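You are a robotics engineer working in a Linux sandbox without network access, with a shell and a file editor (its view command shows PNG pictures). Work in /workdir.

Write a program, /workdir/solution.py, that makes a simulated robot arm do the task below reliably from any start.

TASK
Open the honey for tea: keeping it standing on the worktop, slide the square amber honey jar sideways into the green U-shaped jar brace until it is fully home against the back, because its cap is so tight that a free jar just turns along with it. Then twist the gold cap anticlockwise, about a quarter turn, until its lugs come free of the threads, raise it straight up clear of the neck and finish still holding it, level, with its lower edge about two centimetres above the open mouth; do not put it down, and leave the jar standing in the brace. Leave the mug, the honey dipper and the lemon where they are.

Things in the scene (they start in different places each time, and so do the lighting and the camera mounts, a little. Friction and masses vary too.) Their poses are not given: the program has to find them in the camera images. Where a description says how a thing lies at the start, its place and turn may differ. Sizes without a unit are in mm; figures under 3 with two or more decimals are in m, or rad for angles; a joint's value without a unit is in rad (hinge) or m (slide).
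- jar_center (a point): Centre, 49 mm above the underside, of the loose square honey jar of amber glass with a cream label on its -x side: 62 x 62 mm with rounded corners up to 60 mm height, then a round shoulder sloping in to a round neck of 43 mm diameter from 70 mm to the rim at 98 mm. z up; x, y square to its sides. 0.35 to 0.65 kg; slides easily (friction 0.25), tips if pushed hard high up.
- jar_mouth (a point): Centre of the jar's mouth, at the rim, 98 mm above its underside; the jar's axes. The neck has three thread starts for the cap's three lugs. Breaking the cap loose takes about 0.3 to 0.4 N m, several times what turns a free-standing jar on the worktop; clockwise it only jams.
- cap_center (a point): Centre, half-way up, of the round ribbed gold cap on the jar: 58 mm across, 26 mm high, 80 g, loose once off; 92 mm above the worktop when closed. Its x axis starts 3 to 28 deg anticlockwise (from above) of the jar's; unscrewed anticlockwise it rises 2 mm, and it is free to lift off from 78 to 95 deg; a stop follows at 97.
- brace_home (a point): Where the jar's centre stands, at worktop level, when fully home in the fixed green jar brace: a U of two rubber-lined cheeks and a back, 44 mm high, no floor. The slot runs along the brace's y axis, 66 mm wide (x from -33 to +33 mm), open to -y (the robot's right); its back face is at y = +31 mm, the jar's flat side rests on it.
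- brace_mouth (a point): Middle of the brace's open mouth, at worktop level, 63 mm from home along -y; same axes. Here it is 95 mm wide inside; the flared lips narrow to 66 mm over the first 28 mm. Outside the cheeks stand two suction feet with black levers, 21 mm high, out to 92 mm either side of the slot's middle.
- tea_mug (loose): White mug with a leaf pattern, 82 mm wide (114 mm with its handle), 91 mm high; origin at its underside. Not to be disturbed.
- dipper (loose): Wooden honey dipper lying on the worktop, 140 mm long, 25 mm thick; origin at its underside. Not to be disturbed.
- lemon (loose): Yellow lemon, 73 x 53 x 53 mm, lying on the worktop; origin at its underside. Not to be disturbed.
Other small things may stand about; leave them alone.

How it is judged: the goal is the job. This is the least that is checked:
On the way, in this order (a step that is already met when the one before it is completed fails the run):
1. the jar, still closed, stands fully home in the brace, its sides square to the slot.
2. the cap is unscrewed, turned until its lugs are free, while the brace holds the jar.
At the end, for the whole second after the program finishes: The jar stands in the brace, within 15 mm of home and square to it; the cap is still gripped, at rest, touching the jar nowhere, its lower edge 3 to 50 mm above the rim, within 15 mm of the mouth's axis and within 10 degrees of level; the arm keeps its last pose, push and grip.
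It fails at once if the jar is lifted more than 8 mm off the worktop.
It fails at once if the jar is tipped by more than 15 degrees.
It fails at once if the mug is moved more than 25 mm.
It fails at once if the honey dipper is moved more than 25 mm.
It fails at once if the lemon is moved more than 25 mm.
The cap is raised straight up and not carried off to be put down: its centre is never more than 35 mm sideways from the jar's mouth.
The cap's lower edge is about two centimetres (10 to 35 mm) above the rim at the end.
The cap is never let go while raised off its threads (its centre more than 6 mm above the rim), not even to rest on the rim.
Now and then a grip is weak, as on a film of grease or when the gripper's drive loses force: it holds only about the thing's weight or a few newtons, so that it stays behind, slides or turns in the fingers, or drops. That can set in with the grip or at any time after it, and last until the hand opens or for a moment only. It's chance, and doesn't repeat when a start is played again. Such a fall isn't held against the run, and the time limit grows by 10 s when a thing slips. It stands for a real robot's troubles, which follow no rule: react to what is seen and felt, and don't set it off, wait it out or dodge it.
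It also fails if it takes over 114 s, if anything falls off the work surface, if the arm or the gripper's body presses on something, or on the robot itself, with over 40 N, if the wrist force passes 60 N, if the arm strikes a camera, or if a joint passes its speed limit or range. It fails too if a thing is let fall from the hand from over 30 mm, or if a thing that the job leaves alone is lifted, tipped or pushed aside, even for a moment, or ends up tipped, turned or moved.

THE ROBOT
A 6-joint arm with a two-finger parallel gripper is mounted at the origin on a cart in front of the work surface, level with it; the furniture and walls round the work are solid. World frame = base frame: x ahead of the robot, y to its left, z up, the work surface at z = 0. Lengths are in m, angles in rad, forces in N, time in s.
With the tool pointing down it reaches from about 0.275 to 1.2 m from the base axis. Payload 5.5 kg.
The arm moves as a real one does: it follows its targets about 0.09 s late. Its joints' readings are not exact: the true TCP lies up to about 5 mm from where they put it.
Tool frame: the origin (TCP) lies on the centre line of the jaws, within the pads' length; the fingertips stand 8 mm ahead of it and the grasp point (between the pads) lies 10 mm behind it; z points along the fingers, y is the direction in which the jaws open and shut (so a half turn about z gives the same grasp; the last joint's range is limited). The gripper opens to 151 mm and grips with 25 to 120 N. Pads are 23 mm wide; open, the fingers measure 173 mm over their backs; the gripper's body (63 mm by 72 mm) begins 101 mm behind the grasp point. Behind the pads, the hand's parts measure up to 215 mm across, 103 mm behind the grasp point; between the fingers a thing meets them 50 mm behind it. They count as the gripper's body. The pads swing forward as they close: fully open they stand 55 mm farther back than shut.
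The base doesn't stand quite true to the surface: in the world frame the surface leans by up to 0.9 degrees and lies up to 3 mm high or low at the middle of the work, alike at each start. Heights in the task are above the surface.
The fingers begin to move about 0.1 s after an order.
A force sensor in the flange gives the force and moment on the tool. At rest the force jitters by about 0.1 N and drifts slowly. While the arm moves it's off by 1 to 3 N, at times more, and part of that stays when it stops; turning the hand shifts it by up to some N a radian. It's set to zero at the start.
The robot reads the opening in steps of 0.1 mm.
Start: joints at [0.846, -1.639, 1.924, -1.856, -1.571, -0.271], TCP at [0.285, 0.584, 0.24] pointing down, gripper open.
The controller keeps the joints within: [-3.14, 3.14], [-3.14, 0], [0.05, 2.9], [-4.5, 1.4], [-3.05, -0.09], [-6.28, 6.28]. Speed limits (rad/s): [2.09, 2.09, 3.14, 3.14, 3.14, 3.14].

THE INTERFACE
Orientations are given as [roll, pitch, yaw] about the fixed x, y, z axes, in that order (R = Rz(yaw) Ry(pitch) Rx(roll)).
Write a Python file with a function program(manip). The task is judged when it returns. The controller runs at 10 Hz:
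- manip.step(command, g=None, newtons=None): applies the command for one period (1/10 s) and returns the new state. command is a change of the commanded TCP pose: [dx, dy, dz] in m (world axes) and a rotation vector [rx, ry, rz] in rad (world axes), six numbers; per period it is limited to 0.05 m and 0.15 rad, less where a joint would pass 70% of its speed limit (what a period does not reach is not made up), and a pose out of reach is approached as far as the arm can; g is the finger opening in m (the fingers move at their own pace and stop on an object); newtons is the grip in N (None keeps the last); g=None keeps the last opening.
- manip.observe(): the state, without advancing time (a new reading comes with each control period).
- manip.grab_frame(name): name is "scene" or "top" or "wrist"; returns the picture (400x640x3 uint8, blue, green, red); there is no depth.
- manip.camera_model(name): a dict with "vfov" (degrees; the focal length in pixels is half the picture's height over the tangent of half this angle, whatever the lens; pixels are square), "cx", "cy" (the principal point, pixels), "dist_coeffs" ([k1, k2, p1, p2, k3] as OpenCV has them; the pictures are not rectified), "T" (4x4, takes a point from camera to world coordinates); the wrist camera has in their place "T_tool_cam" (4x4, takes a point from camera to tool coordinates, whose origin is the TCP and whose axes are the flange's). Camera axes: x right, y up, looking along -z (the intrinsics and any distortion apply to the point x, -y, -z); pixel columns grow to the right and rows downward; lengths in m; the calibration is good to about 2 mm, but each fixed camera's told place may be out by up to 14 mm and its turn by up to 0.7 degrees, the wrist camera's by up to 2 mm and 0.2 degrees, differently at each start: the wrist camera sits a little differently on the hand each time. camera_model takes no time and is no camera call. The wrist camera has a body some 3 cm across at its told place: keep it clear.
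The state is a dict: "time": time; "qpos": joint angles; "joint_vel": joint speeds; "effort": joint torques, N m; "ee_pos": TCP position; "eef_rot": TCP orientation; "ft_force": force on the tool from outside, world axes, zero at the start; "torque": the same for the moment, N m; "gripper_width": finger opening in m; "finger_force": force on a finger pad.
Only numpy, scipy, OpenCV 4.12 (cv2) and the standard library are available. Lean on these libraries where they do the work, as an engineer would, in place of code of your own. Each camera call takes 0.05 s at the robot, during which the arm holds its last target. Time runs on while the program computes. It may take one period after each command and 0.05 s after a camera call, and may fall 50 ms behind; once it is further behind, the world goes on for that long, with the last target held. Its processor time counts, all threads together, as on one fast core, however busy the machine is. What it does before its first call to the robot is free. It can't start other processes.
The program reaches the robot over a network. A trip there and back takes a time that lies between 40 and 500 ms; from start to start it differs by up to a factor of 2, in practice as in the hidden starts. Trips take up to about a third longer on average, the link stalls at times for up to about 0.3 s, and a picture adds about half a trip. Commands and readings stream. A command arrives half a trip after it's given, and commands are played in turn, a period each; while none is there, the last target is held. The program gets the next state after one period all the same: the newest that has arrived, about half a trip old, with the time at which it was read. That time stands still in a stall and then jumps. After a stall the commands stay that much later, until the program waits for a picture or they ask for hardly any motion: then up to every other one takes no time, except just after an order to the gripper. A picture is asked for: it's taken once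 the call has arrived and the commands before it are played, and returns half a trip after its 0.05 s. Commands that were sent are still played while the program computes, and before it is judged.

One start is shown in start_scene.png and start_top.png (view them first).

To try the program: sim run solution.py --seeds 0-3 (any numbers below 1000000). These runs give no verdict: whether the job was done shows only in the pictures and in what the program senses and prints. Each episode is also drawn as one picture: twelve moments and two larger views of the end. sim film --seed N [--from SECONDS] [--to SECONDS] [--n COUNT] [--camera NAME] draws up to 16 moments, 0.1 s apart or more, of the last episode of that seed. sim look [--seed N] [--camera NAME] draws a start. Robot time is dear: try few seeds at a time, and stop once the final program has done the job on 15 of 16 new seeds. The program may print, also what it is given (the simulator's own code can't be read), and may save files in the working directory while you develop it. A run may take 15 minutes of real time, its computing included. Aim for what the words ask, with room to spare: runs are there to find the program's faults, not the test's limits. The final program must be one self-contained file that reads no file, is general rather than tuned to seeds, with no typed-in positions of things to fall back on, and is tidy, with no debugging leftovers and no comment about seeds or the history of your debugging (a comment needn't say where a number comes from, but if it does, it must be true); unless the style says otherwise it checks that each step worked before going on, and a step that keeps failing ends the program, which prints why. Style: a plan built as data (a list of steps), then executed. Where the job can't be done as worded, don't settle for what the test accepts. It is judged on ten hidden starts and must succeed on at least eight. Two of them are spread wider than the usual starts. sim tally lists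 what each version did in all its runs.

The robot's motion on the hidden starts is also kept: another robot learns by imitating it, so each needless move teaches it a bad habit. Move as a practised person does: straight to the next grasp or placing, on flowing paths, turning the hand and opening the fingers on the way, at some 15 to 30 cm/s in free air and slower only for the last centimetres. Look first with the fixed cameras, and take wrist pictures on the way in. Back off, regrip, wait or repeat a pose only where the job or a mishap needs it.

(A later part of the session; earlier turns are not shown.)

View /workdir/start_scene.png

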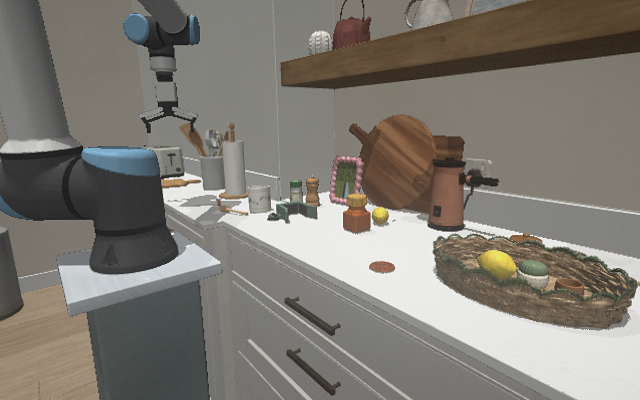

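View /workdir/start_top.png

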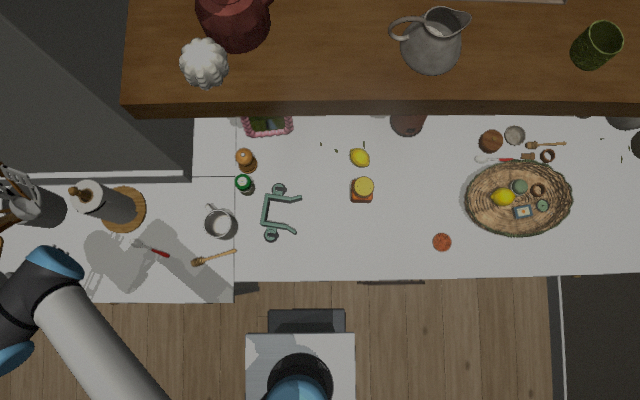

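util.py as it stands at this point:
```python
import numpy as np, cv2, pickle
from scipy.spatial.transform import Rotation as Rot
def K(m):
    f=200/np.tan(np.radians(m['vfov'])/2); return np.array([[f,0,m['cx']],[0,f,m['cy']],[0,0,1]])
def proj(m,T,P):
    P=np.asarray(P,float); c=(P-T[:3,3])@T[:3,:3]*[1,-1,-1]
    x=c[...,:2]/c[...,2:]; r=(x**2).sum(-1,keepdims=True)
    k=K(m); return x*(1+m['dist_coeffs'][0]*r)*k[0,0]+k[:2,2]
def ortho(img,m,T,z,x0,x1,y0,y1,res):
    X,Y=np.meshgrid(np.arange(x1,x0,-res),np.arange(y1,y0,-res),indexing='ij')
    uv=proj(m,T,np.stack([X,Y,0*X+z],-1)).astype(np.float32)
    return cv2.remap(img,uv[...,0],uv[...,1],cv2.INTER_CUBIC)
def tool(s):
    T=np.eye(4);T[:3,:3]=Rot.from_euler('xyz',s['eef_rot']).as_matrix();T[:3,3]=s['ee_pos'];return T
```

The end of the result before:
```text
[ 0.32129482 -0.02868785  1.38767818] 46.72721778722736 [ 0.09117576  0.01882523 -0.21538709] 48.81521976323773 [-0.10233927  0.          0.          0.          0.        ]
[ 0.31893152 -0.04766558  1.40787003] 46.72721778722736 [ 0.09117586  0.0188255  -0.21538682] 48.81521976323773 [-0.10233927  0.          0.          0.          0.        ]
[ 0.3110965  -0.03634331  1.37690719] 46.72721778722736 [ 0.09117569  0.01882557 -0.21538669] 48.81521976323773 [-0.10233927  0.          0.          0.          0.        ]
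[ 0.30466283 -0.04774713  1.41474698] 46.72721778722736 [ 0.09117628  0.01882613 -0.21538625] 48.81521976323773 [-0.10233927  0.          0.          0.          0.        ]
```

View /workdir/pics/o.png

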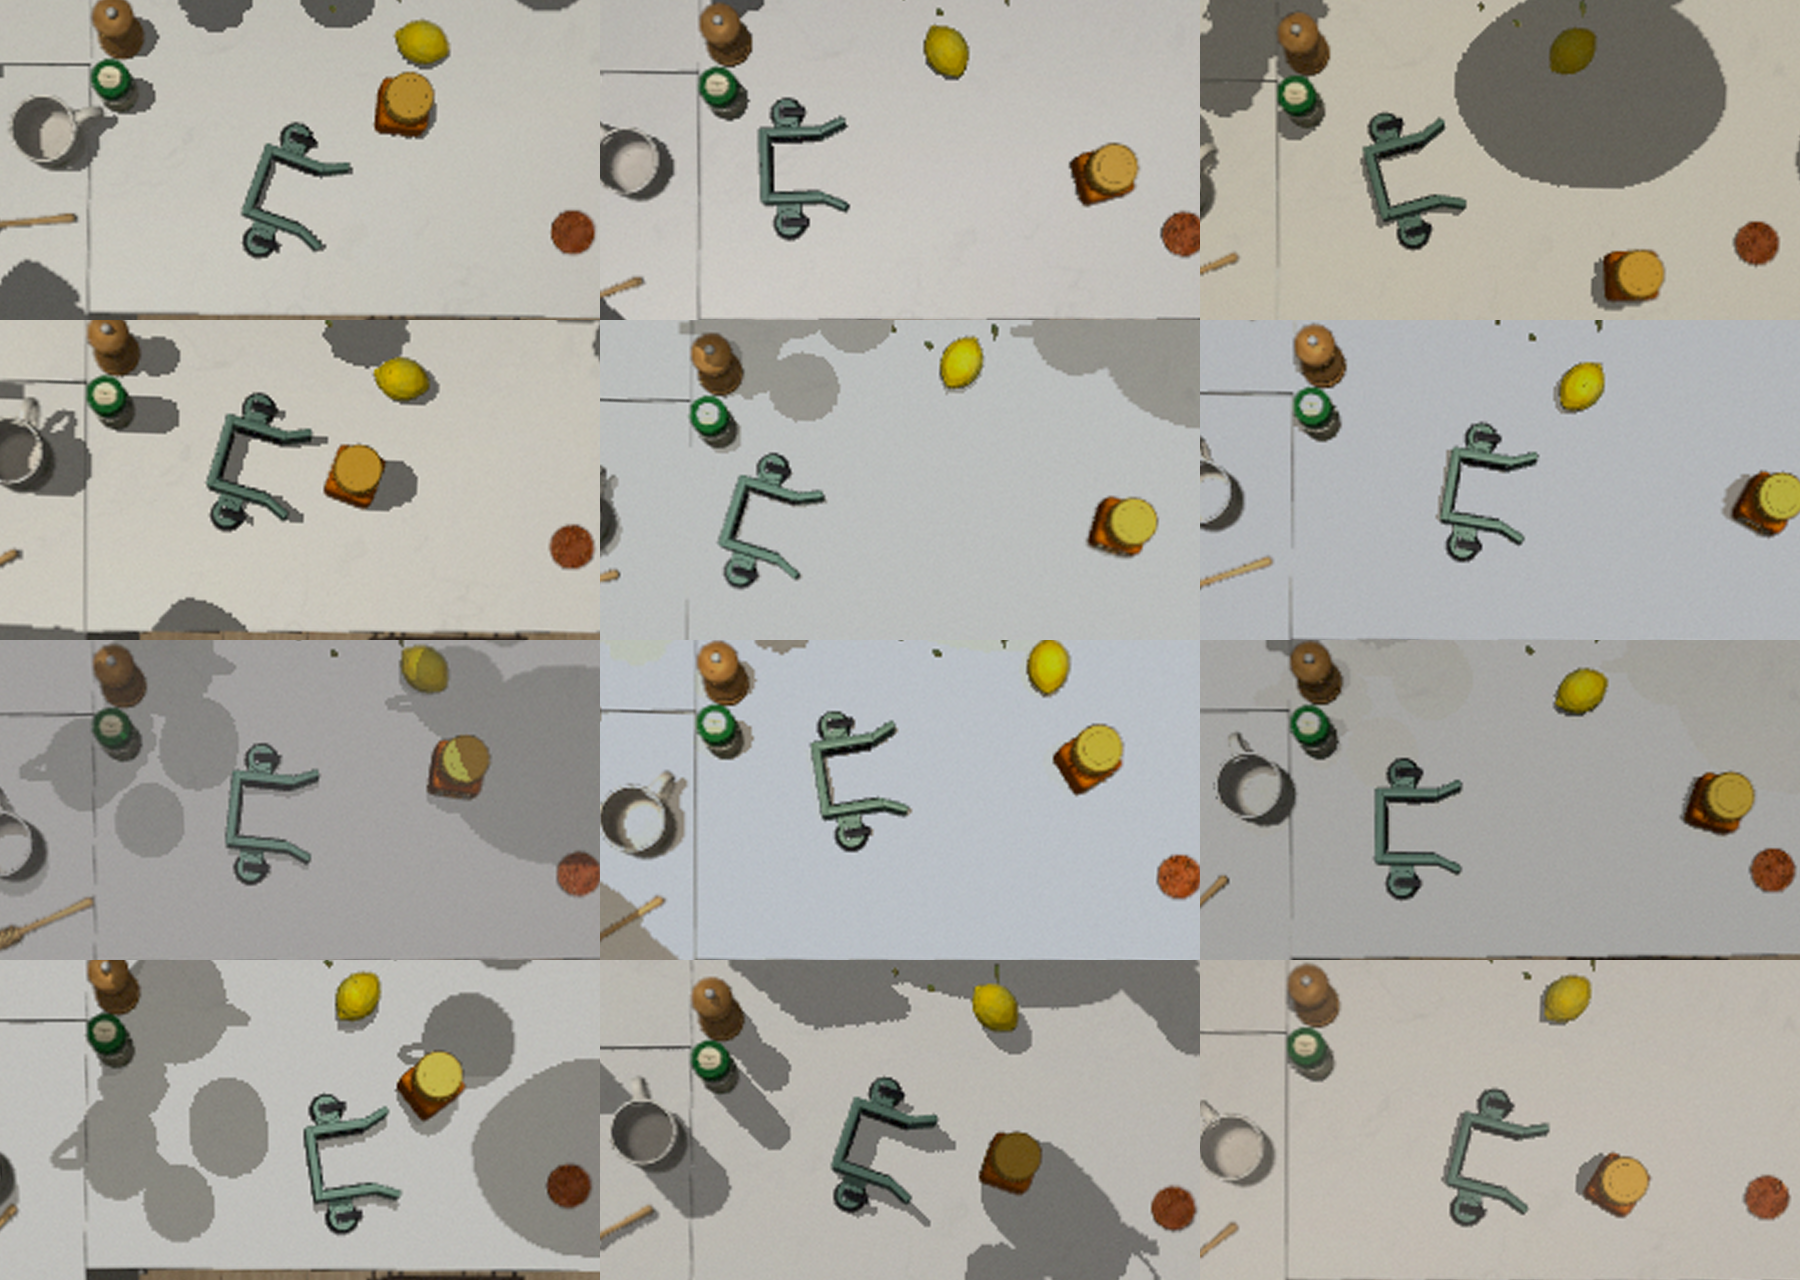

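```bash
cd /workdir; python3 -c "
from util import *
D=[pickle.load(open('data/p%d.pkl'%i,'rb')) for i in range(12)]
I=[ortho(d['top'],d['top_m'],d['top_m']['T'],.044,.3,.7,-.45,.3,.00125) for d in D]
M=np.vstack([np.hstack(I[i*3:i*3+3]) for i in range(4)])
H=cv2.cvtColor(cv2.GaussianBlur(M,(0,0),1),cv2.COLOR_BGR2HSV)
for n,ps in dict(cap=[(410,97),(1114,167),(1640,273),(358,468),(1135,521),(1780,495),(455,760),(475,755),(1099,748),(1730,795),(438,1074),(1017,1155),(1624,1180)],
 lemon=[(422,42),(946,50),(1572,50),(402,378),(960,362),(1582,386),(420,670),(1048,666),(1581,690),(357,995),(995,1006),(1567,998)],
 jar=[(385,125),(1085,180),(1612,292),(335,485),(1100,540),(1745,505),(438,785),(1068,768),(1695,815),(410,1090),(990,1175),(1595,1190)],
 brace=[(258,180),(767,165),(1377,185),(222,452),(734,515),(1451,485),(234,810),(820,780),(1381,825),(314,1165),(848,1135),(1456,1155)],
 table=[(300,280),(900,280),(1500,280),(1600,140),(300,600),(900,600),(1400,600),(300,930),(900,930),(1500,930),(1700,1250)],coaster=[(572,232),(1756,243),(1178,876)]).items():
  print(n,[tuple(int(v) for v in H[y,x]) for x,y in ps])
"
cat > explore.py <<'E'
import numpy as np, cv2, pickle, os
from scipy.spatial.transform import Rotation as Rot
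def program(manip):
    s=manip.observe(); cur=np.r_[s['ee_pos'],s['eef_rot'][2]]
    out=[]
    def go(p,g=None,v=.25):
        nonlocal cur
        p=np.array(p,float); n=int(max(np.linalg.norm(p[:3]-cur[:3])/v*15,abs(p[3]-cur[3])*15,4))
        a=cur.copy()
        for i in range(1,n+1):
            t=i/n; q=a+(p-a)*(3*t*t-2*t**3); d=q-cur; cur=q
            manip.step([d[0],d[1],d[2],0,0,d[3]],g)
    def pic():
        for i in range(3): manip.step([0]*6)
        im=manip.grab_frame('wrist'); sc=manip.grab_frame('scene'); s=manip.observe(); print(s['time'],s['ee_pos'],cur,s['ft_force'],s['gripper_width']); out.append(dict(im=im,sc=sc,s=s,m=manip.camera_model('wrist'),sm=manip.camera_model('scene')))
    go([.47,-.05,.22,0],.09);pic()
    go([.47,-.05,.16,0]);pic()
    go([.47,-.15,.20,0]);pic()
    go([.47,-.15,.20,1.57],.058);pic()
    pickle.dump(out,open('data/e%d.pkl'%len([f for f in os.listdir('data') if f.startswith('e')]),'wb'))
E
sim run explore.py --seeds 3;sim run explore.py --seeds 10;  python3 -c "
from util import *
D=[pickle.load(open('data/e%d.pkl'%i,'rb')) for i in range(2)]
cv2.imwrite('pics/o.png',np.vstack([np.hstack([D[0][i]['im'],D[1][i]['im'],D[0][i]['sc']]) for i in range(4)]))"
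```

View /workdir/pics/o.png

```text
cap [(20, 189, 173), (20, 170, 187), (20, 193, 185), (20, 199, 182), (27, 173, 187), (28, 166, 180), (30, 127, 162), (19, 150, 126), (26, 182, 188), (23, 183, 166), (26, 157, 193), (20, 200, 106), (19, 159, 196)]
lemon [(26, 248, 176), (26, 247, 181), (26, 242, 97), (26, 252, 188), (31, 224, 191), (30, 235, 167), (26, 163, 125), (31, 251, 193), (28, 243, 168), (28, 254, 192), (26, 249, 174), (25, 216, 188)]
jar [(15, 255, 88), (15, 235, 76), (14, 255, 71), (15, 255, 149), (15, 252, 162), (15, 255, 104), (12, 177, 131), (12, 255, 66), (15, 255, 121), (14, 250, 95), (14, 252, 88), (12, 149, 108)]
brace [(72, 53, 110), (76, 57, 85), (67, 56, 105), (72, 57, 99), (72, 56, 118), (67, 48, 137), (79, 41, 130), (61, 46, 144), (74, 56, 109), (72, 48, 143), (75, 60, 85), (68, 40, 114)]
table [(25, 14, 199), (17, 9, 201), (22, 31, 190), (23, 31, 100), (23, 16, 203), (75, 3, 190), (108, 7, 186), (10, 5, 162), (108, 15, 199), (20, 5, 165), (19, 23, 190)]
coaster [(10, 189, 120), (11, 193, 111), (11, 200, 159)]
seed 3: ran (13.39 s)
  peaks (forces smoothed over 0.04 s; joint_speed as a share of its limit): {'wrist_N': 2.2, 'joint_speed': 0.32}
  printed:
    5.0167 [ 0.47000242 -0.05000661  0.21999241] [ 0.47 -0.05  0.22  0.  ] [-0.2889624  -1.30426509 -0.21957839] 0.08996
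    6.5583 [ 0.47002138 -0.0500362   0.16000763] [ 0.47 -0.05  0.16  0.  ] [ 0.47362049 -1.75841915 -0.3003691 ] 0.08996
    8.4 [ 0.47000854 -0.15000825  0.19999784] [ 0.47 -0.15  0.2   0.  ] [ 0.62505773 -1.42495073 -0.54736298] 0.08996
    11.9083 [ 0.47000406 -0.15000162  0.20000449] [ 0.47 -0.15  0.2   1.57] [-0.46860319  0.3207767  -1.03478586] 0.05803199999999999
seed 3 drawn, picture: /workdir/pics/film_13_3.png
1 run
seed 10: ran (15.56 s)
  peaks (forces smoothed over 0.04 s; joint_speed as a share of its limit): {'wrist_N': 2.39, 'joint_speed': 0.32}
  printed:
    5.4083 [ 0.47002249 -0.04998886  0.22003497] [ 0.47 -0.05  0.22  0.  ] [1.0453366  2.39083385 0.13361845] 0.08996
    7.6417 [ 0.47001024 -0.0500007   0.16001702] [ 0.47 -0.05  0.16  0.  ] [1.23975413 1.19340183 0.61653581] 0.08996
    10.0083 [ 0.47000604 -0.14998778  0.20001004] [ 0.47 -0.15  0.2   0.  ] [ 1.05913354  1.34024699 -0.09028271] 0.08996
    13.9917 [ 0.47000441 -0.14999865  0.20002025] [ 0.47 -0.15  0.2   1.57] [-0.14877374 -0.6745699   0.40171098] 0.05803199999999999
seed 10 drawn, picture: /workdir/pics/film_14_10.png
1 run
```

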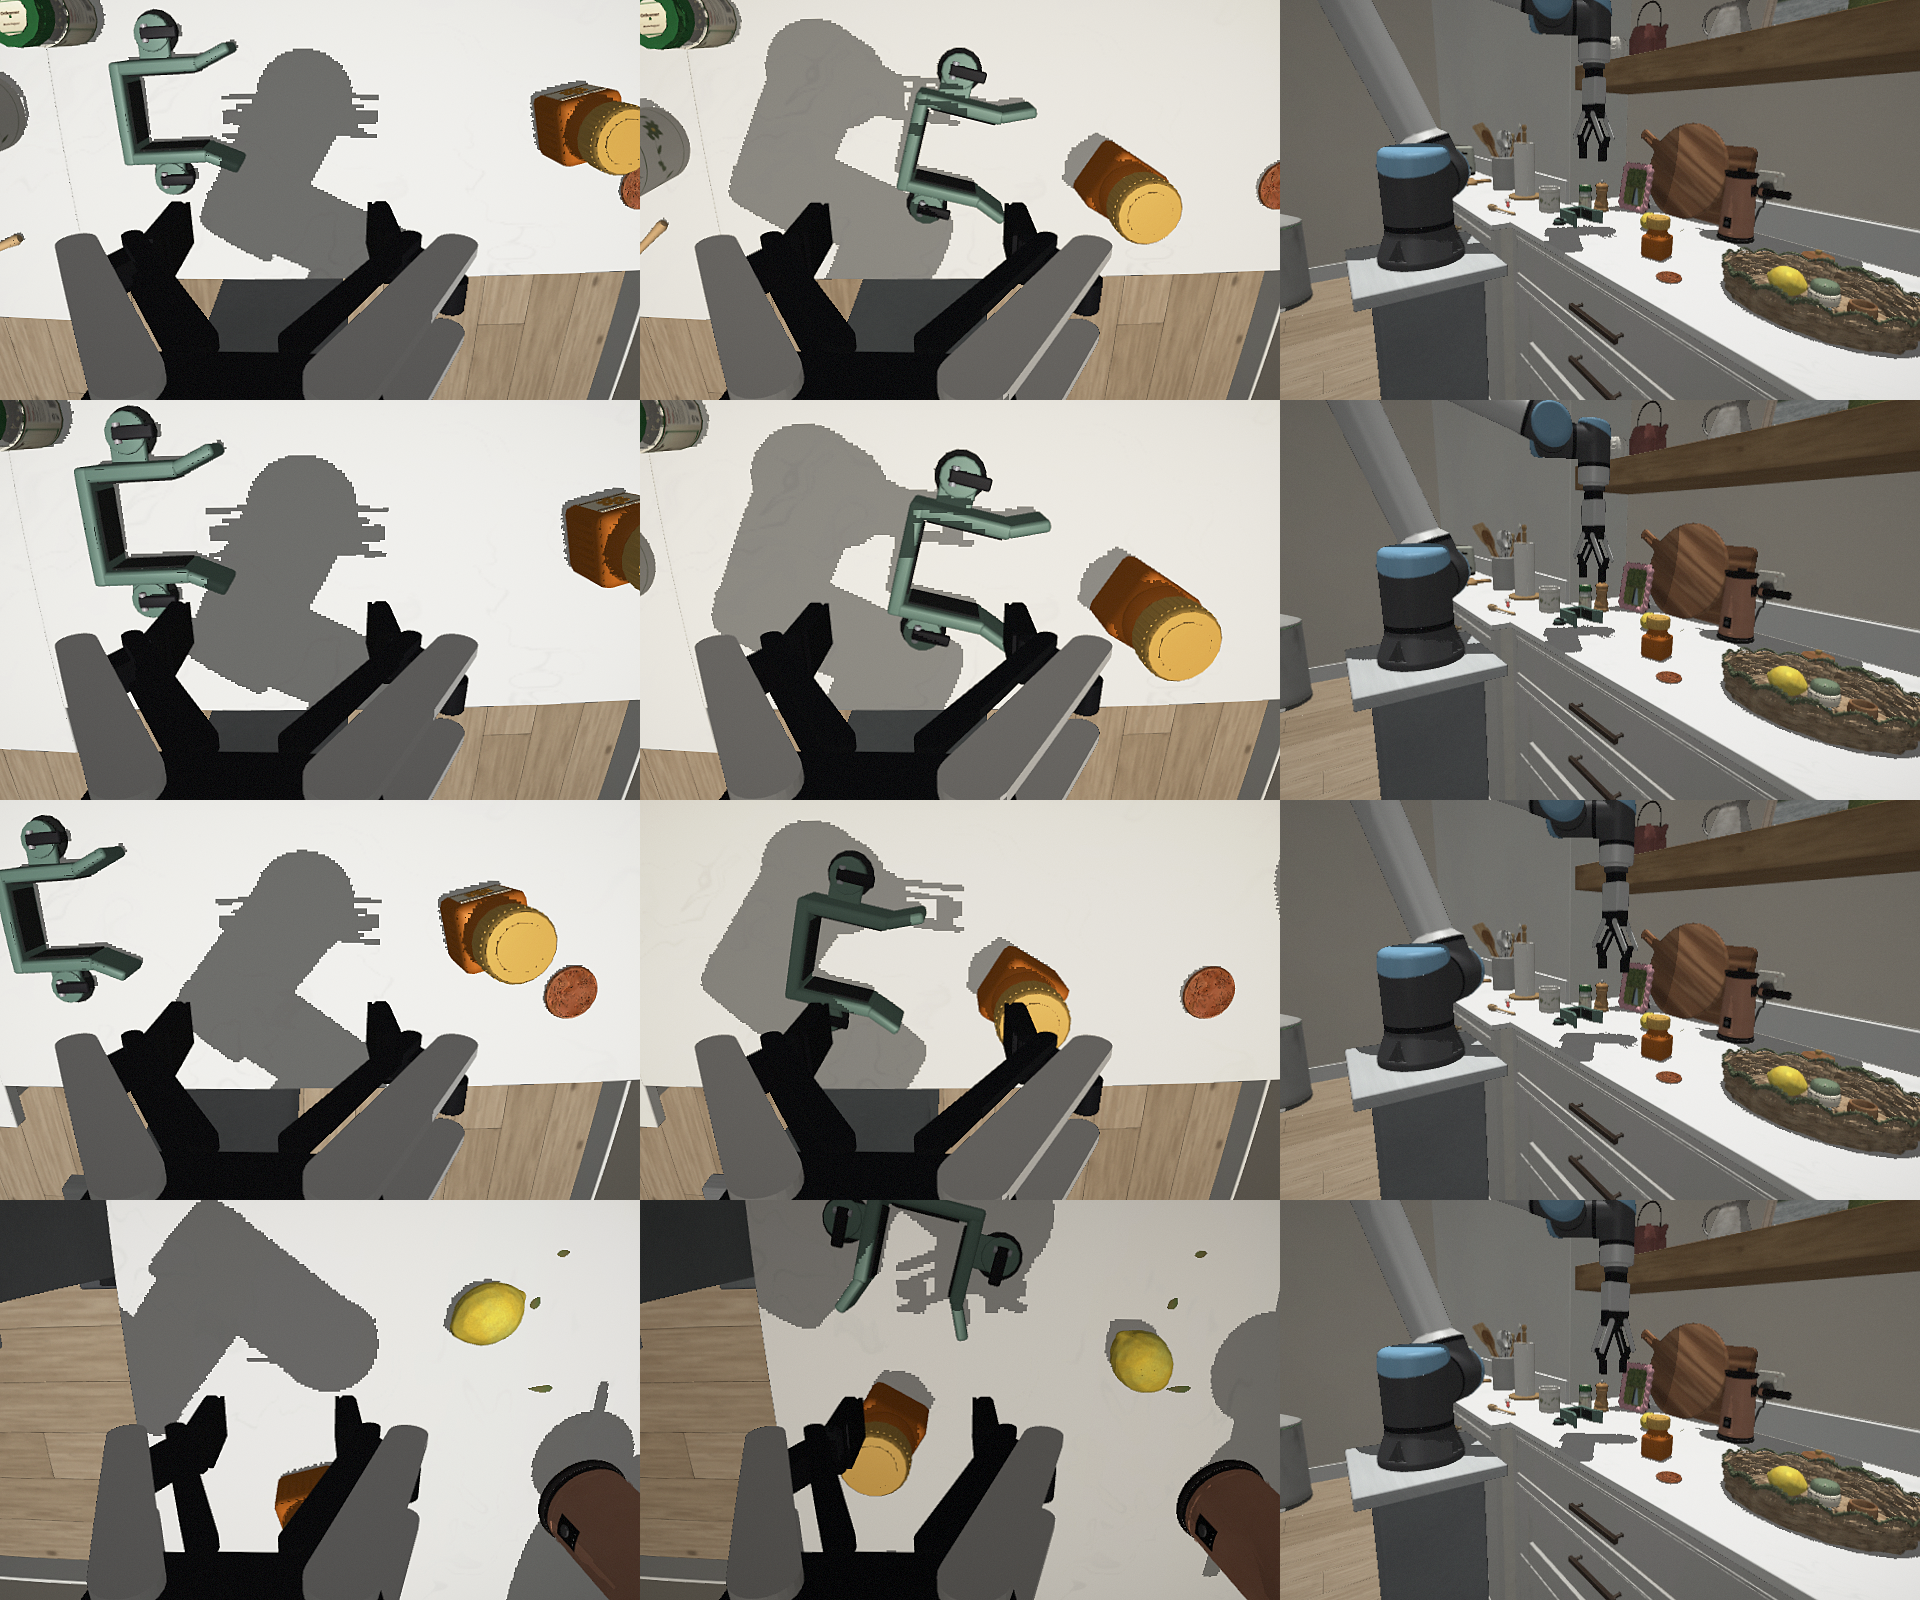

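```bash
cd /workdir; python3 -c "
from util import *
D=[pickle.load(open('data/e%d.pkl'%i,'rb')) for i in range(2)]
def o(d,z,cx,cy,h=.11): return ortho(d['im'],d['m'],tool(d['s'])@d['m']['T_tool_cam'],z,cx-h,cx+h,cy-h,cy+h,h*2/880)
z=lambda d,x,y,w:cv2.resize(d['im'][y:y+w,x:x+w],(440,440),interpolation=cv2.INTER_CUBIC)
a=np.hstack([o(D[0][1],.044,.495,.06),o(D[1][1],.044,.47,-.06)])
b=np.hstack([z(D[0][2],430,65,135),z(D[1][1],435,135,160),z(D[1][0],420,120,135),z(D[0][1],500,70,140)])
cv2.imwrite('pics/o.png',np.vstack([a,b]))"
```

View /workdir/pics/o.png

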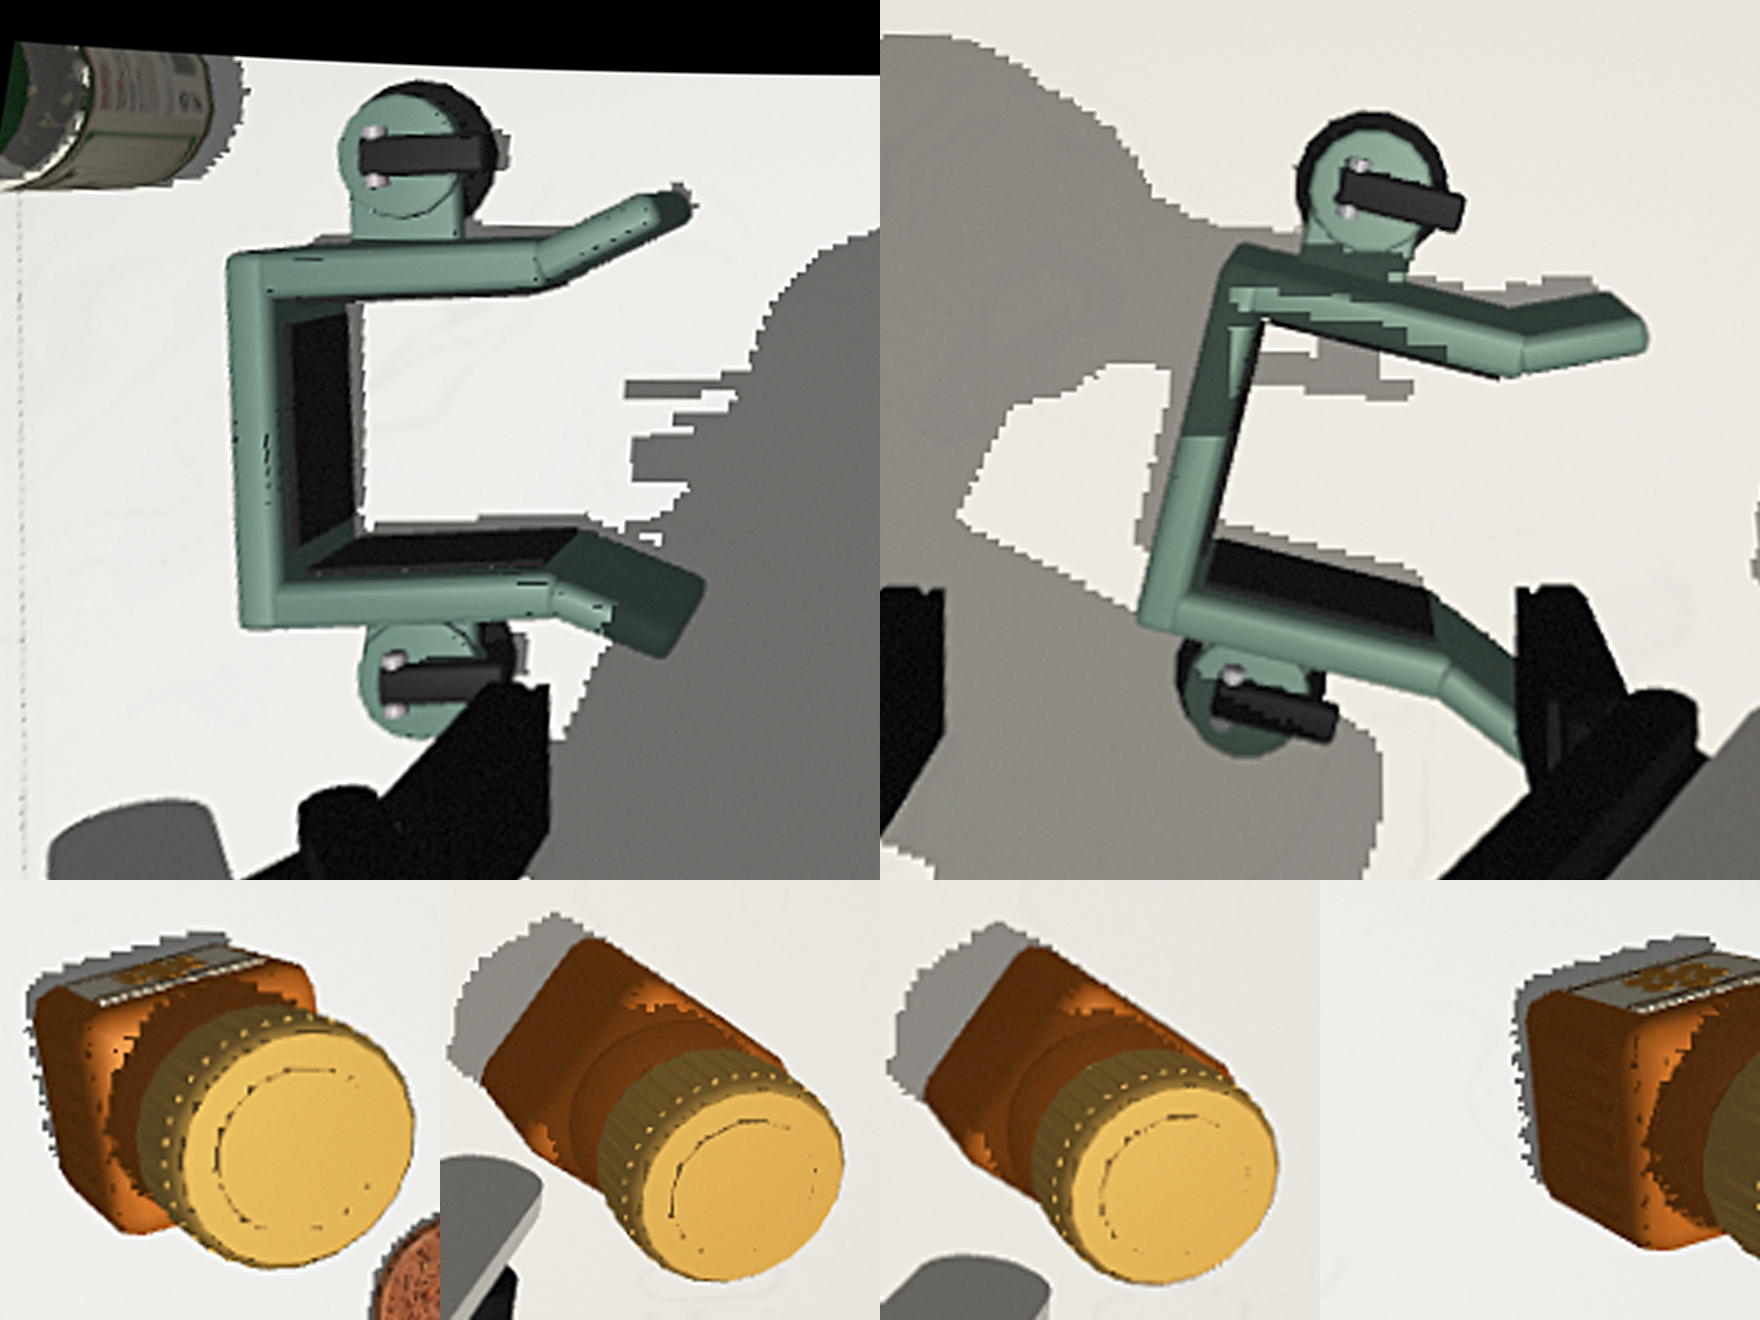

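```bash
cd /workdir; cat > vision.py <<'E'
import cv2
import numpy as np
from scipy.optimize import least_squares
from scipy.spatial.transform import Rotation

cv2.setNumThreads(1)

# ---------------------------------------------------------------- the things
JAR_HALF, JAR_CORNER, JAR_BODY_TOP, RIM = 0.031, 0.007, 0.060, 0.098
CAP_RADIUS, CAP_BOTTOM, CAP_TOP = 0.029, 0.079, 0.105
BRACE_TOP, MOUTH_Y = 0.044, -0.063


def rot2(angle):
    c, s = np.cos(angle), np.sin(angle)
    return np.array([[c, -s], [s, c]])


def wrap(angle, period=2 * np.pi):
    return (angle + period / 2) % period - period / 2


def rounded_prism(corners, radius, bottom, top, bevel):
    """Points whose hull is the polygon grown by radius, with bevelled top and bottom edges."""
    count = 48 if len(corners) == 1 else 16
    angles = np.linspace(0, 2 * np.pi, count, endpoint=False)
    ring = np.c_[np.cos(angles), np.sin(angles)]
    layers = []
    for phi in np.radians([0, 30, 60, 90]):
        xy = (np.array(corners)[:, None] + (radius - bevel * (1 - np.cos(phi))) * ring).reshape(-1, 2)
        inset = bevel * (1 - np.sin(phi))
        layers += [np.c_[xy, np.full(len(xy), z)] for z in (bottom + inset, top - inset)]
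    return np.vstack(layers)


def box(x0, x1, y0, y1):
    return [(x0, y0), (x1, y0), (x1, y1), (x0, y1)]


def make(P):
    core = P['half'] - P['corner']
    body = [rounded_prism(box(-core, core, -core, core), P['corner'], 0, P['top'], P['bev'])]
    cap = [rounded_prism([(0, 0)], P['capr'], CAP_BOTTOM, CAP_TOP, P['capbev'])]
    r = P['r']
    walls = [(box(-P['out'] + r, P['out'] - r, P['b0'] + r, P['b1'] - r), r)]
    for s in (-1, 1):
        walls += [(box(s * (P['in'] + r), s * (P['out'] - r), P['c0'] + r, P['b1'] - r), r),
                  ([(s * P['l0x'], P['l0y']), (s * P['l1x'], P['l1y'])], P['lr'])]
    return body, cap, [rounded_prism(c, rr, 0, BRACE_TOP, P['bbev']) for c, rr in walls]
P0=dict(half=.031,corner=.007,top=.060,bev=.004,capr=.029,capbev=.002,r=.004,out=.0465,b0=.0325,b1=.0445,c0=-.036,l0x=.0395,l0y=-.034,l1x=.052,l1y=-.059,lr=.005,bbev=.004)
P0['in']=.0345
BODY,CAP,BRACE=make(P0)


def placed(points, pose):
    """Object points in the world, for pose = (x, y, z, yaw)."""
    return np.c_[points[:, :2] @ rot2(pose[3]).T + pose[:2], points[:, 2] + pose[2]]


class View:
    """A picture with the camera that took it."""

    def __init__(self, image, model, to_world):
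        self.image, self.to_world = image, to_world
        focal = image.shape[0] / 2 / np.tan(np.radians(model["vfov"]) / 2)
        self.matrix = np.array([[focal, 0, model["cx"]], [0, focal, model["cy"]], [0, 0, 1]])
        self.distortion = np.asarray(model["dist_coeffs"], float)
        blue, green, red = cv2.split(image.astype(np.float32))
        self.brightness = np.maximum(np.maximum(red, green), blue)
        self.colour = {"warm": red - blue, "green": green - np.maximum(red, 0.5 * (red + blue))}

    def project(self, points):
        local = (points - self.to_world[:3, 3]) @ self.to_world[:3, :3] * [1, -1, -1]
        xy = local[:, :2] / local[:, 2:]
        r2 = np.minimum((xy ** 2).sum(1, keepdims=True), 1.5)
        k1, k2, _, _, k3 = self.distortion
        return xy * (1 + r2 * (k1 + r2 * (k2 + r2 * k3))) * self.matrix[0, 0] + self.matrix[:2, 2]

    def sample(self, channel, pixels):
        pixels = pixels.astype(np.float32)
        return cv2.remap(channel, pixels[..., 0], pixels[..., 1], cv2.INTER_LINEAR)


def outline(view, solids, pose, spacing):
    """Object points on the outline of a union of convex solids, with their outward picture normals."""
    hulls, points, normals = [], [], []
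    for solid in solids:
        pixels = view.project(placed(solid, pose)).astype(np.float32)
        order = cv2.convexHull(pixels, returnPoints=False)[:, 0]
        hulls.append(pixels[order])
        loop = np.r_[order, order[0]]
        edges = np.diff(pixels[loop], axis=0)
        lengths = np.linalg.norm(edges, axis=1) + 1e-9
        run = np.r_[0, np.cumsum(lengths)]
        at = np.arange(0, run[-1], spacing)
        points.append(np.column_stack([np.interp(at, run, axis) for axis in solid[loop].T]))
        tangent = (edges / lengths[:, None])[np.searchsorted(run, at, "right") - 1]
        normals.append(tangent[:, ::-1] * [1, -1])
    points, normals = np.vstack(points), np.vstack(normals)
    beside = view.project(placed(points, pose)) + normals
    free = [all(cv2.pointPolygonTest(hull, p, False) < 0 for hull in hulls) for p in beside.tolist()]
    return points[free], normals[free]


def find_edges(view, colour, pixels, normals, reach):
    """Offsets along the normals to where the colour gives way to bare worktop; NaN where it does not."""
    offsets = np.arange(-reach - 2, reach + 2.01, 0.5)
    rays = pixels[:, None] + offsets[:, None] * normals[:, None]
    tint, light = view.sample(view.colour[colour], rays), view.sample(view.brightness, rays)
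    purity = tint / (light + 10)
    inside, outside = {"warm": (0.40, 0.27), "green": (0.10, 0.06)}[colour]
    valid = (purity[:, :-8] > inside) & (purity[:, 8:] < outside) & (light[:, 8:] > 55)
    drop = tint[:, 3:-5] - tint[:, 5:-3]
    score = np.where(valid, drop, 0) * (1 - 0.3 * np.abs(offsets[4:-4]) / reach)
    best = score.argmax(1)
    near = np.abs(np.arange(drop.shape[1]) - best[:, None]) <= 2
    weight = np.where(near, np.maximum(drop, 0), 0) + 1e-9
    found = (weight * offsets[4:-4]).sum(1) / weight.sum(1)
    return np.where(score.max(1) > 4, found, np.nan)


def fit_outline(view, solids, colour, guess, sigma, reaches, spacing=3.0):
    """Refine a pose so that the solids' outline lies on colour edges; also returns the share that does."""
    pose = np.array(guess, float)
    for reach in reaches:
        points, normals = outline(view, solids, pose, spacing)
        pixels = view.project(placed(points, pose))
        offset = find_edges(view, colour, pixels, normals, reach)
        seen = np.isfinite(offset)
        if seen.sum() < 12:
            return pose, 0.0
        points, normals = points[seen], normals[seen]
        target = pixels[seen] + offset[seen, None] * normals

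        def residual(p):
            miss = ((view.project(placed(points, p)) - target) * normals).sum(1)
            return np.r_[miss, (p - guess) / sigma]

        result = least_squares(residual, pose, loss="cauchy", f_scale=max(0.5, reach / 4),
                               x_scale=[1e-3, 1e-3, 1e-3, 1e-2], max_nfev=8, ftol=1e-3)
        pose = result.x
    fit_outline.dbg=(points,normals,target,result.fun[:-4])
    return pose, (np.abs(result.fun[:-4]) < 1.2).sum() / len(seen)


MAP_X, MAP_Y, MAP_CELL = (0.25, 0.78), (-0.62, 0.36), 0.003


def map_grid():
    return np.stack(np.meshgrid(np.arange(*MAP_X, MAP_CELL), np.arange(*MAP_Y, MAP_CELL), indexing="ij"), -1)


def overhead_map(view, height):
    """The picture resampled on a level plane, as hue, saturation and value."""
    grid = map_grid()
    pixels = view.project(np.c_[grid.reshape(-1, 2), np.full(grid[..., 0].size, height)])
    flat = view.sample(view.image, pixels.reshape(grid.shape))
    return cv2.split(cv2.cvtColor(flat, cv2.COLOR_BGR2HSV))


def stencil(solids, yaw, half):
    """The solids' footprint on map cells, centred in a square of 2 * half + 1 cells."""
    canvas = np.zeros((2 * half + 1, 2 * half + 1), np.uint8)
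    for solid in solids:
        cells = (solid[:, :2] @ rot2(yaw).T / MAP_CELL + half)[:, ::-1]
        cv2.fillConvexPoly(canvas, cv2.convexHull(np.round(16 * cells).astype(np.int32)), 1, shift=4)
    return canvas.astype(np.float32)


def find_brace(view):
    hue, sat, val = overhead_map(view, 0.8 * BRACE_TOP)
    green = ((hue > 45) & (hue < 95) & (sat > 22) & (sat < 130)).astype(np.float32)
    half, best = 30, (-1, None)
    for yaw in np.radians(np.arange(-60, 61, 6)):
        match = cv2.matchTemplate(green, stencil(BRACE, yaw, half), cv2.TM_CCOEFF_NORMED)
        _, score, _, (col, row) = cv2.minMaxLoc(match)
        if score > best[0]:
            best = score, (row + half, col + half, yaw)
    row, col, yaw = best[1]
    guess = np.r_[map_grid()[row, col], 0, yaw]
    pose, share = fit_outline(view, BRACE, "green", guess, [0.01, 0.01, 1e-4, 0.2], (2, 1.5), 1.0)
    return pose, best[0], share


def fit_jar(view, guess, sigma, reaches, spacing=3.0):
    """Fit the closed jar from several starting turns and keep the best."""
    fits = [fit_outline(view, BODY + CAP, "warm", guess + [0, 0, 0, turn], sigma, reaches, spacing)
            for turn in np.radians([0, 30, -30])]
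    return max(fits, key=lambda fit: fit[1])


def find_jar(view):
    hue, sat, val = overhead_map(view, CAP_TOP)
    gold = ((hue >= 17) & (hue <= 35) & (sat > 95) & (sat < 225)).astype(np.float32)
    disc = stencil(CAP, 0, 10)
    roundness = cv2.filter2D(gold, -1, disc / disc.sum())
    hue, sat, val = overhead_map(view, JAR_BODY_TOP / 2)
    amber = ((hue >= 6) & (hue <= 17) & (sat > 130)).astype(np.float32)
    bare = (sat < 70).astype(np.float32)
    ring = np.zeros((45, 45), np.float32)
    cv2.circle(ring, (22, 22), 20, 1, 3)
    disc = cv2.circle(np.zeros((31, 31), np.float32), (15, 15), 14, 1, -1)
    score = (roundness * np.minimum(cv2.filter2D(amber, -1, disc / disc.sum()) / 0.12, 1)
             * cv2.filter2D(bare, -1, ring / ring.sum()))
    _, top, _, (col, row) = cv2.minMaxLoc(score)
    s2=score.copy(); cv2.circle(s2,(col,row),20,0,-1)
    pose, share = fit_jar(view, np.r_[map_grid()[row, col], 0, 0], [0.01, 0.01, 1e-4, 1], (3, 2, 1.5), 1.0)
    return pose, (top,s2.max()), share
E
cat > t1.py <<'E'
from vision import *
import pickle,time,util
np.set_printoptions(precision=4,suppress=True)
def draw(v,im,S,p,k):
    pts,_=outline(v,S,p,1.5)
    for u in v.project(placed(pts,p)): cv2.circle(im,tuple(int(round(a)) for a in (u+.5)*k-.5),1,(255,0,255),-1)
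if __name__=='__main__':
  I=[];R=[]
  for i in range(12):
    d=pickle.load(open('data/p%d.pkl'%i,'rb'));t=time.process_time()
    v=View(d['top'],d['top_m'],d['top_m']['T']);b=find_brace(v);t1=time.process_time();j=find_jar(v);print(i,b,j,t1-t,time.process_time()-t1);R.append((b[0],j[0]))
    im=cv2.resize(d['top'],None,fx=3,fy=3);draw(v,im,BRACE,b[0],3);draw(v,im,BODY+CAP,j[0],3);I.append(im[450:850,720:1400])
  cv2.imwrite('pics/o.png',np.vstack([np.hstack(I[i*3:i*3+3]) for i in range(4)]))
  for e,i in ((0,1),(1,11)):
    for d in pickle.load(open('data/e%d.pkl'%e,'rb')):
        v=View(d['im'],d['m'],util.tool(d['s'])@d['m']['T_tool_cam']);t=time.process_time()
        print(e,fit_outline(v,BRACE,'green',R[i][0],[.02,.02,.005,.1],(24,12,5,3)),fit_outline(v,BODY+CAP,'warm',R[i][1],[.02,.02,.005,.3],(30,14,6,3)),time.process_time()-t)
E
OMP_NUM_THREADS=1 python3 t1.py
```

View /workdir/pics/o.png

```text
0 (array([ 0.4642, -0.0579,  0.    , -0.3462]), 0.7021480798721313, np.float64(0.8577777777777778)) (array([ 0.5688, -0.2038, -0.    , -0.1396]), (0.9246153831481934, np.float32(0.454237)), np.float64(1.0)) 0.086350535 0.09228925799999999
1 (array([ 0.496 ,  0.0573, -0.    ,  0.0284]), 0.7141114473342896, np.float64(0.8444444444444444)) (array([ 0.483 , -0.3296, -0.    ,  0.3232]), (0.9261537790298462, np.float32(0.2984365)), np.float64(1.0)) 0.07096089299999997 0.06753095900000006
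2 (array([ 0.483 ,  0.0434, -0.    ,  0.2643]), 0.6916155219078064, np.float64(0.8181818181818182)) (array([ 0.3555, -0.2397, -0.    ,  0.0202]), (0.8910097479820251, np.float32(0.400005)), np.float64(1.0)) 0.06389306900000002 0.08233026099999996
3 (array([ 0.5276, -0.012 , -0.    , -0.3008]), 0.725148618221283, np.float64(0.7818181818181819)) (array([ 0.5058, -0.1427, -0.    , -0.3376]), (0.9261537790298462, np.float32(0.37464294)), np.float64(1.0)) 0.05907218400000014 0.07740823499999983
4 (array([ 0.4511,  0.0981, -0.    , -0.3136]), 0.7355623841285706, np.float64(0.8620689655172413)) (array([ 0.4431, -0.3512, -0.    , -0.1434]), (0.9138460755348206, np.float32(0.4553044)), np.float64(0.9306930693069307)) 0.06306612700000014 0.08070800499999997
5 (array([ 0.4899, -0.0506, -0.    , -0.1734]), 0.7284857630729675, np.float64(0.7668161434977578)) (array([ 0.4714, -0.4099, -0.    , -0.619 ]), (0.8835880756378174, np.float32(0.27100977)), np.float64(0.9393939393939394)) 0.06310608000000006 0.07723802300000004
6 (array([ 0.4881, -0.0294, -0.    , -0.0973]), 0.6795374751091003, np.float64(0.75)) (array([ 0.5398, -0.2716, -0.    , -0.24  ]), (0.9138460755348206, np.float32(0.04327737)), np.float64(0.7653061224489796)) 0.05921654600000004 0.0767707769999999
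7 (array([ 0.5339, -0.0133, -0.    ,  0.1619]), 0.6851661205291748, np.float64(0.7377777777777778)) (array([ 0.5523, -0.3109, -0.    ,  0.6028]), (0.9201603531837463, np.float32(0.20934601)), np.float64(1.0)) 0.06399467399999992 0.08490657700000015
8 (array([ 0.4695,  0.0382, -0.    , -0.0074]), 0.7340855598449707, np.float64(0.8193832599118943)) (array([ 0.4969, -0.3479, -0.    , -0.3875]), (0.9138460755348206, np.float32(0.4283137)), np.float64(1.0)) 0.06686270900000002 0.07569803200000003
9 (array([ 0.4533, -0.1311, -0.    ,  0.1524]), 0.6754083037376404, np.float64(0.8854625550660793)) (array([ 0.5453, -0.2387, -0.    ,  0.6816]), (0.9353845715522766, np.float32(0.3808068)), np.float64(1.0)) 0.06483517400000016 0.08207897699999966
10 (array([ 0.4732, -0.0441, -0.    , -0.33  ]), 0.722909152507782, np.float64(0.8201754385964912)) (array([ 0.4474, -0.213 , -0.    , -0.3782]), (0.8923076391220093, np.float32(0.31318465)), np.float64(1.0)) 0.06491350000000029 0.08138132699999989
11 (array([ 0.4565, -0.0611, -0.    , -0.2591]), 0.6765415668487549, np.float64(0.8333333333333334)) (array([ 0.4196, -0.2214, -0.    , -0.564 ]), (0.8861537575721741, np.float32(0.17193685)), np.float64(1.0)) 0.06901063400000007 0.07355676300000002
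0 (array([0.4973, 0.0657, 0.0074, 0.0416]), np.float64(0.6448979591836734)) (array([ 0.4821, -0.3321, -0.0155,  0.2598]), np.float64(0.5431034482758621)) 0.05312258599999975
0 (array([0.4975, 0.065 , 0.0081, 0.0408]), np.float64(0.6063829787234043)) (array([ 0.4792, -0.3386, -0.0224,  0.2694]), np.float64(0.39552238805970147)) 0.06089353499999994
0 (array([0.4959, 0.0642, 0.008 , 0.0431]), np.float64(0.5889328063241107)) (array([ 0.4833, -0.3239, -0.0056,  0.2759]), np.float64(0.7350427350427351)) 0.06023219199999996
0 (array([ 0.496 ,  0.0573, -0.    ,  0.0284]), 0.0) (array([ 0.4839, -0.3402, -0.0253,  0.2795]), np.float64(0.32710280373831774)) 0.030330367999999996
1 (array([ 0.4601, -0.0673,  0.0057, -0.2432]), np.float64(0.7148936170212766)) (array([ 0.4212, -0.2341, -0.0074, -0.5423]), np.float64(0.9351851851851852)) 0.054808315000000274
1 (array([ 0.4601, -0.0678,  0.0062, -0.2396]), np.float64(0.6125461254612546)) (array([ 0.4214, -0.2339, -0.0051, -0.5318]), np.float64(0.8914728682170543)) 0.049565229000000155
1 (array([ 0.4585, -0.0682,  0.0055, -0.2417]), np.float64(0.6652892561983471)) (array([ 0.4205, -0.231 , -0.0056, -0.5507]), np.float64(0.7314814814814815)) 0.05234821899999975
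1 (array([ 0.4581, -0.07  ,  0.0068, -0.2468]), np.float64(0.42857142857142855)) (array([ 0.4216, -0.2376, -0.0072, -0.5293]), np.float64(0.7222222222222222)) 0.05148541900000003
```

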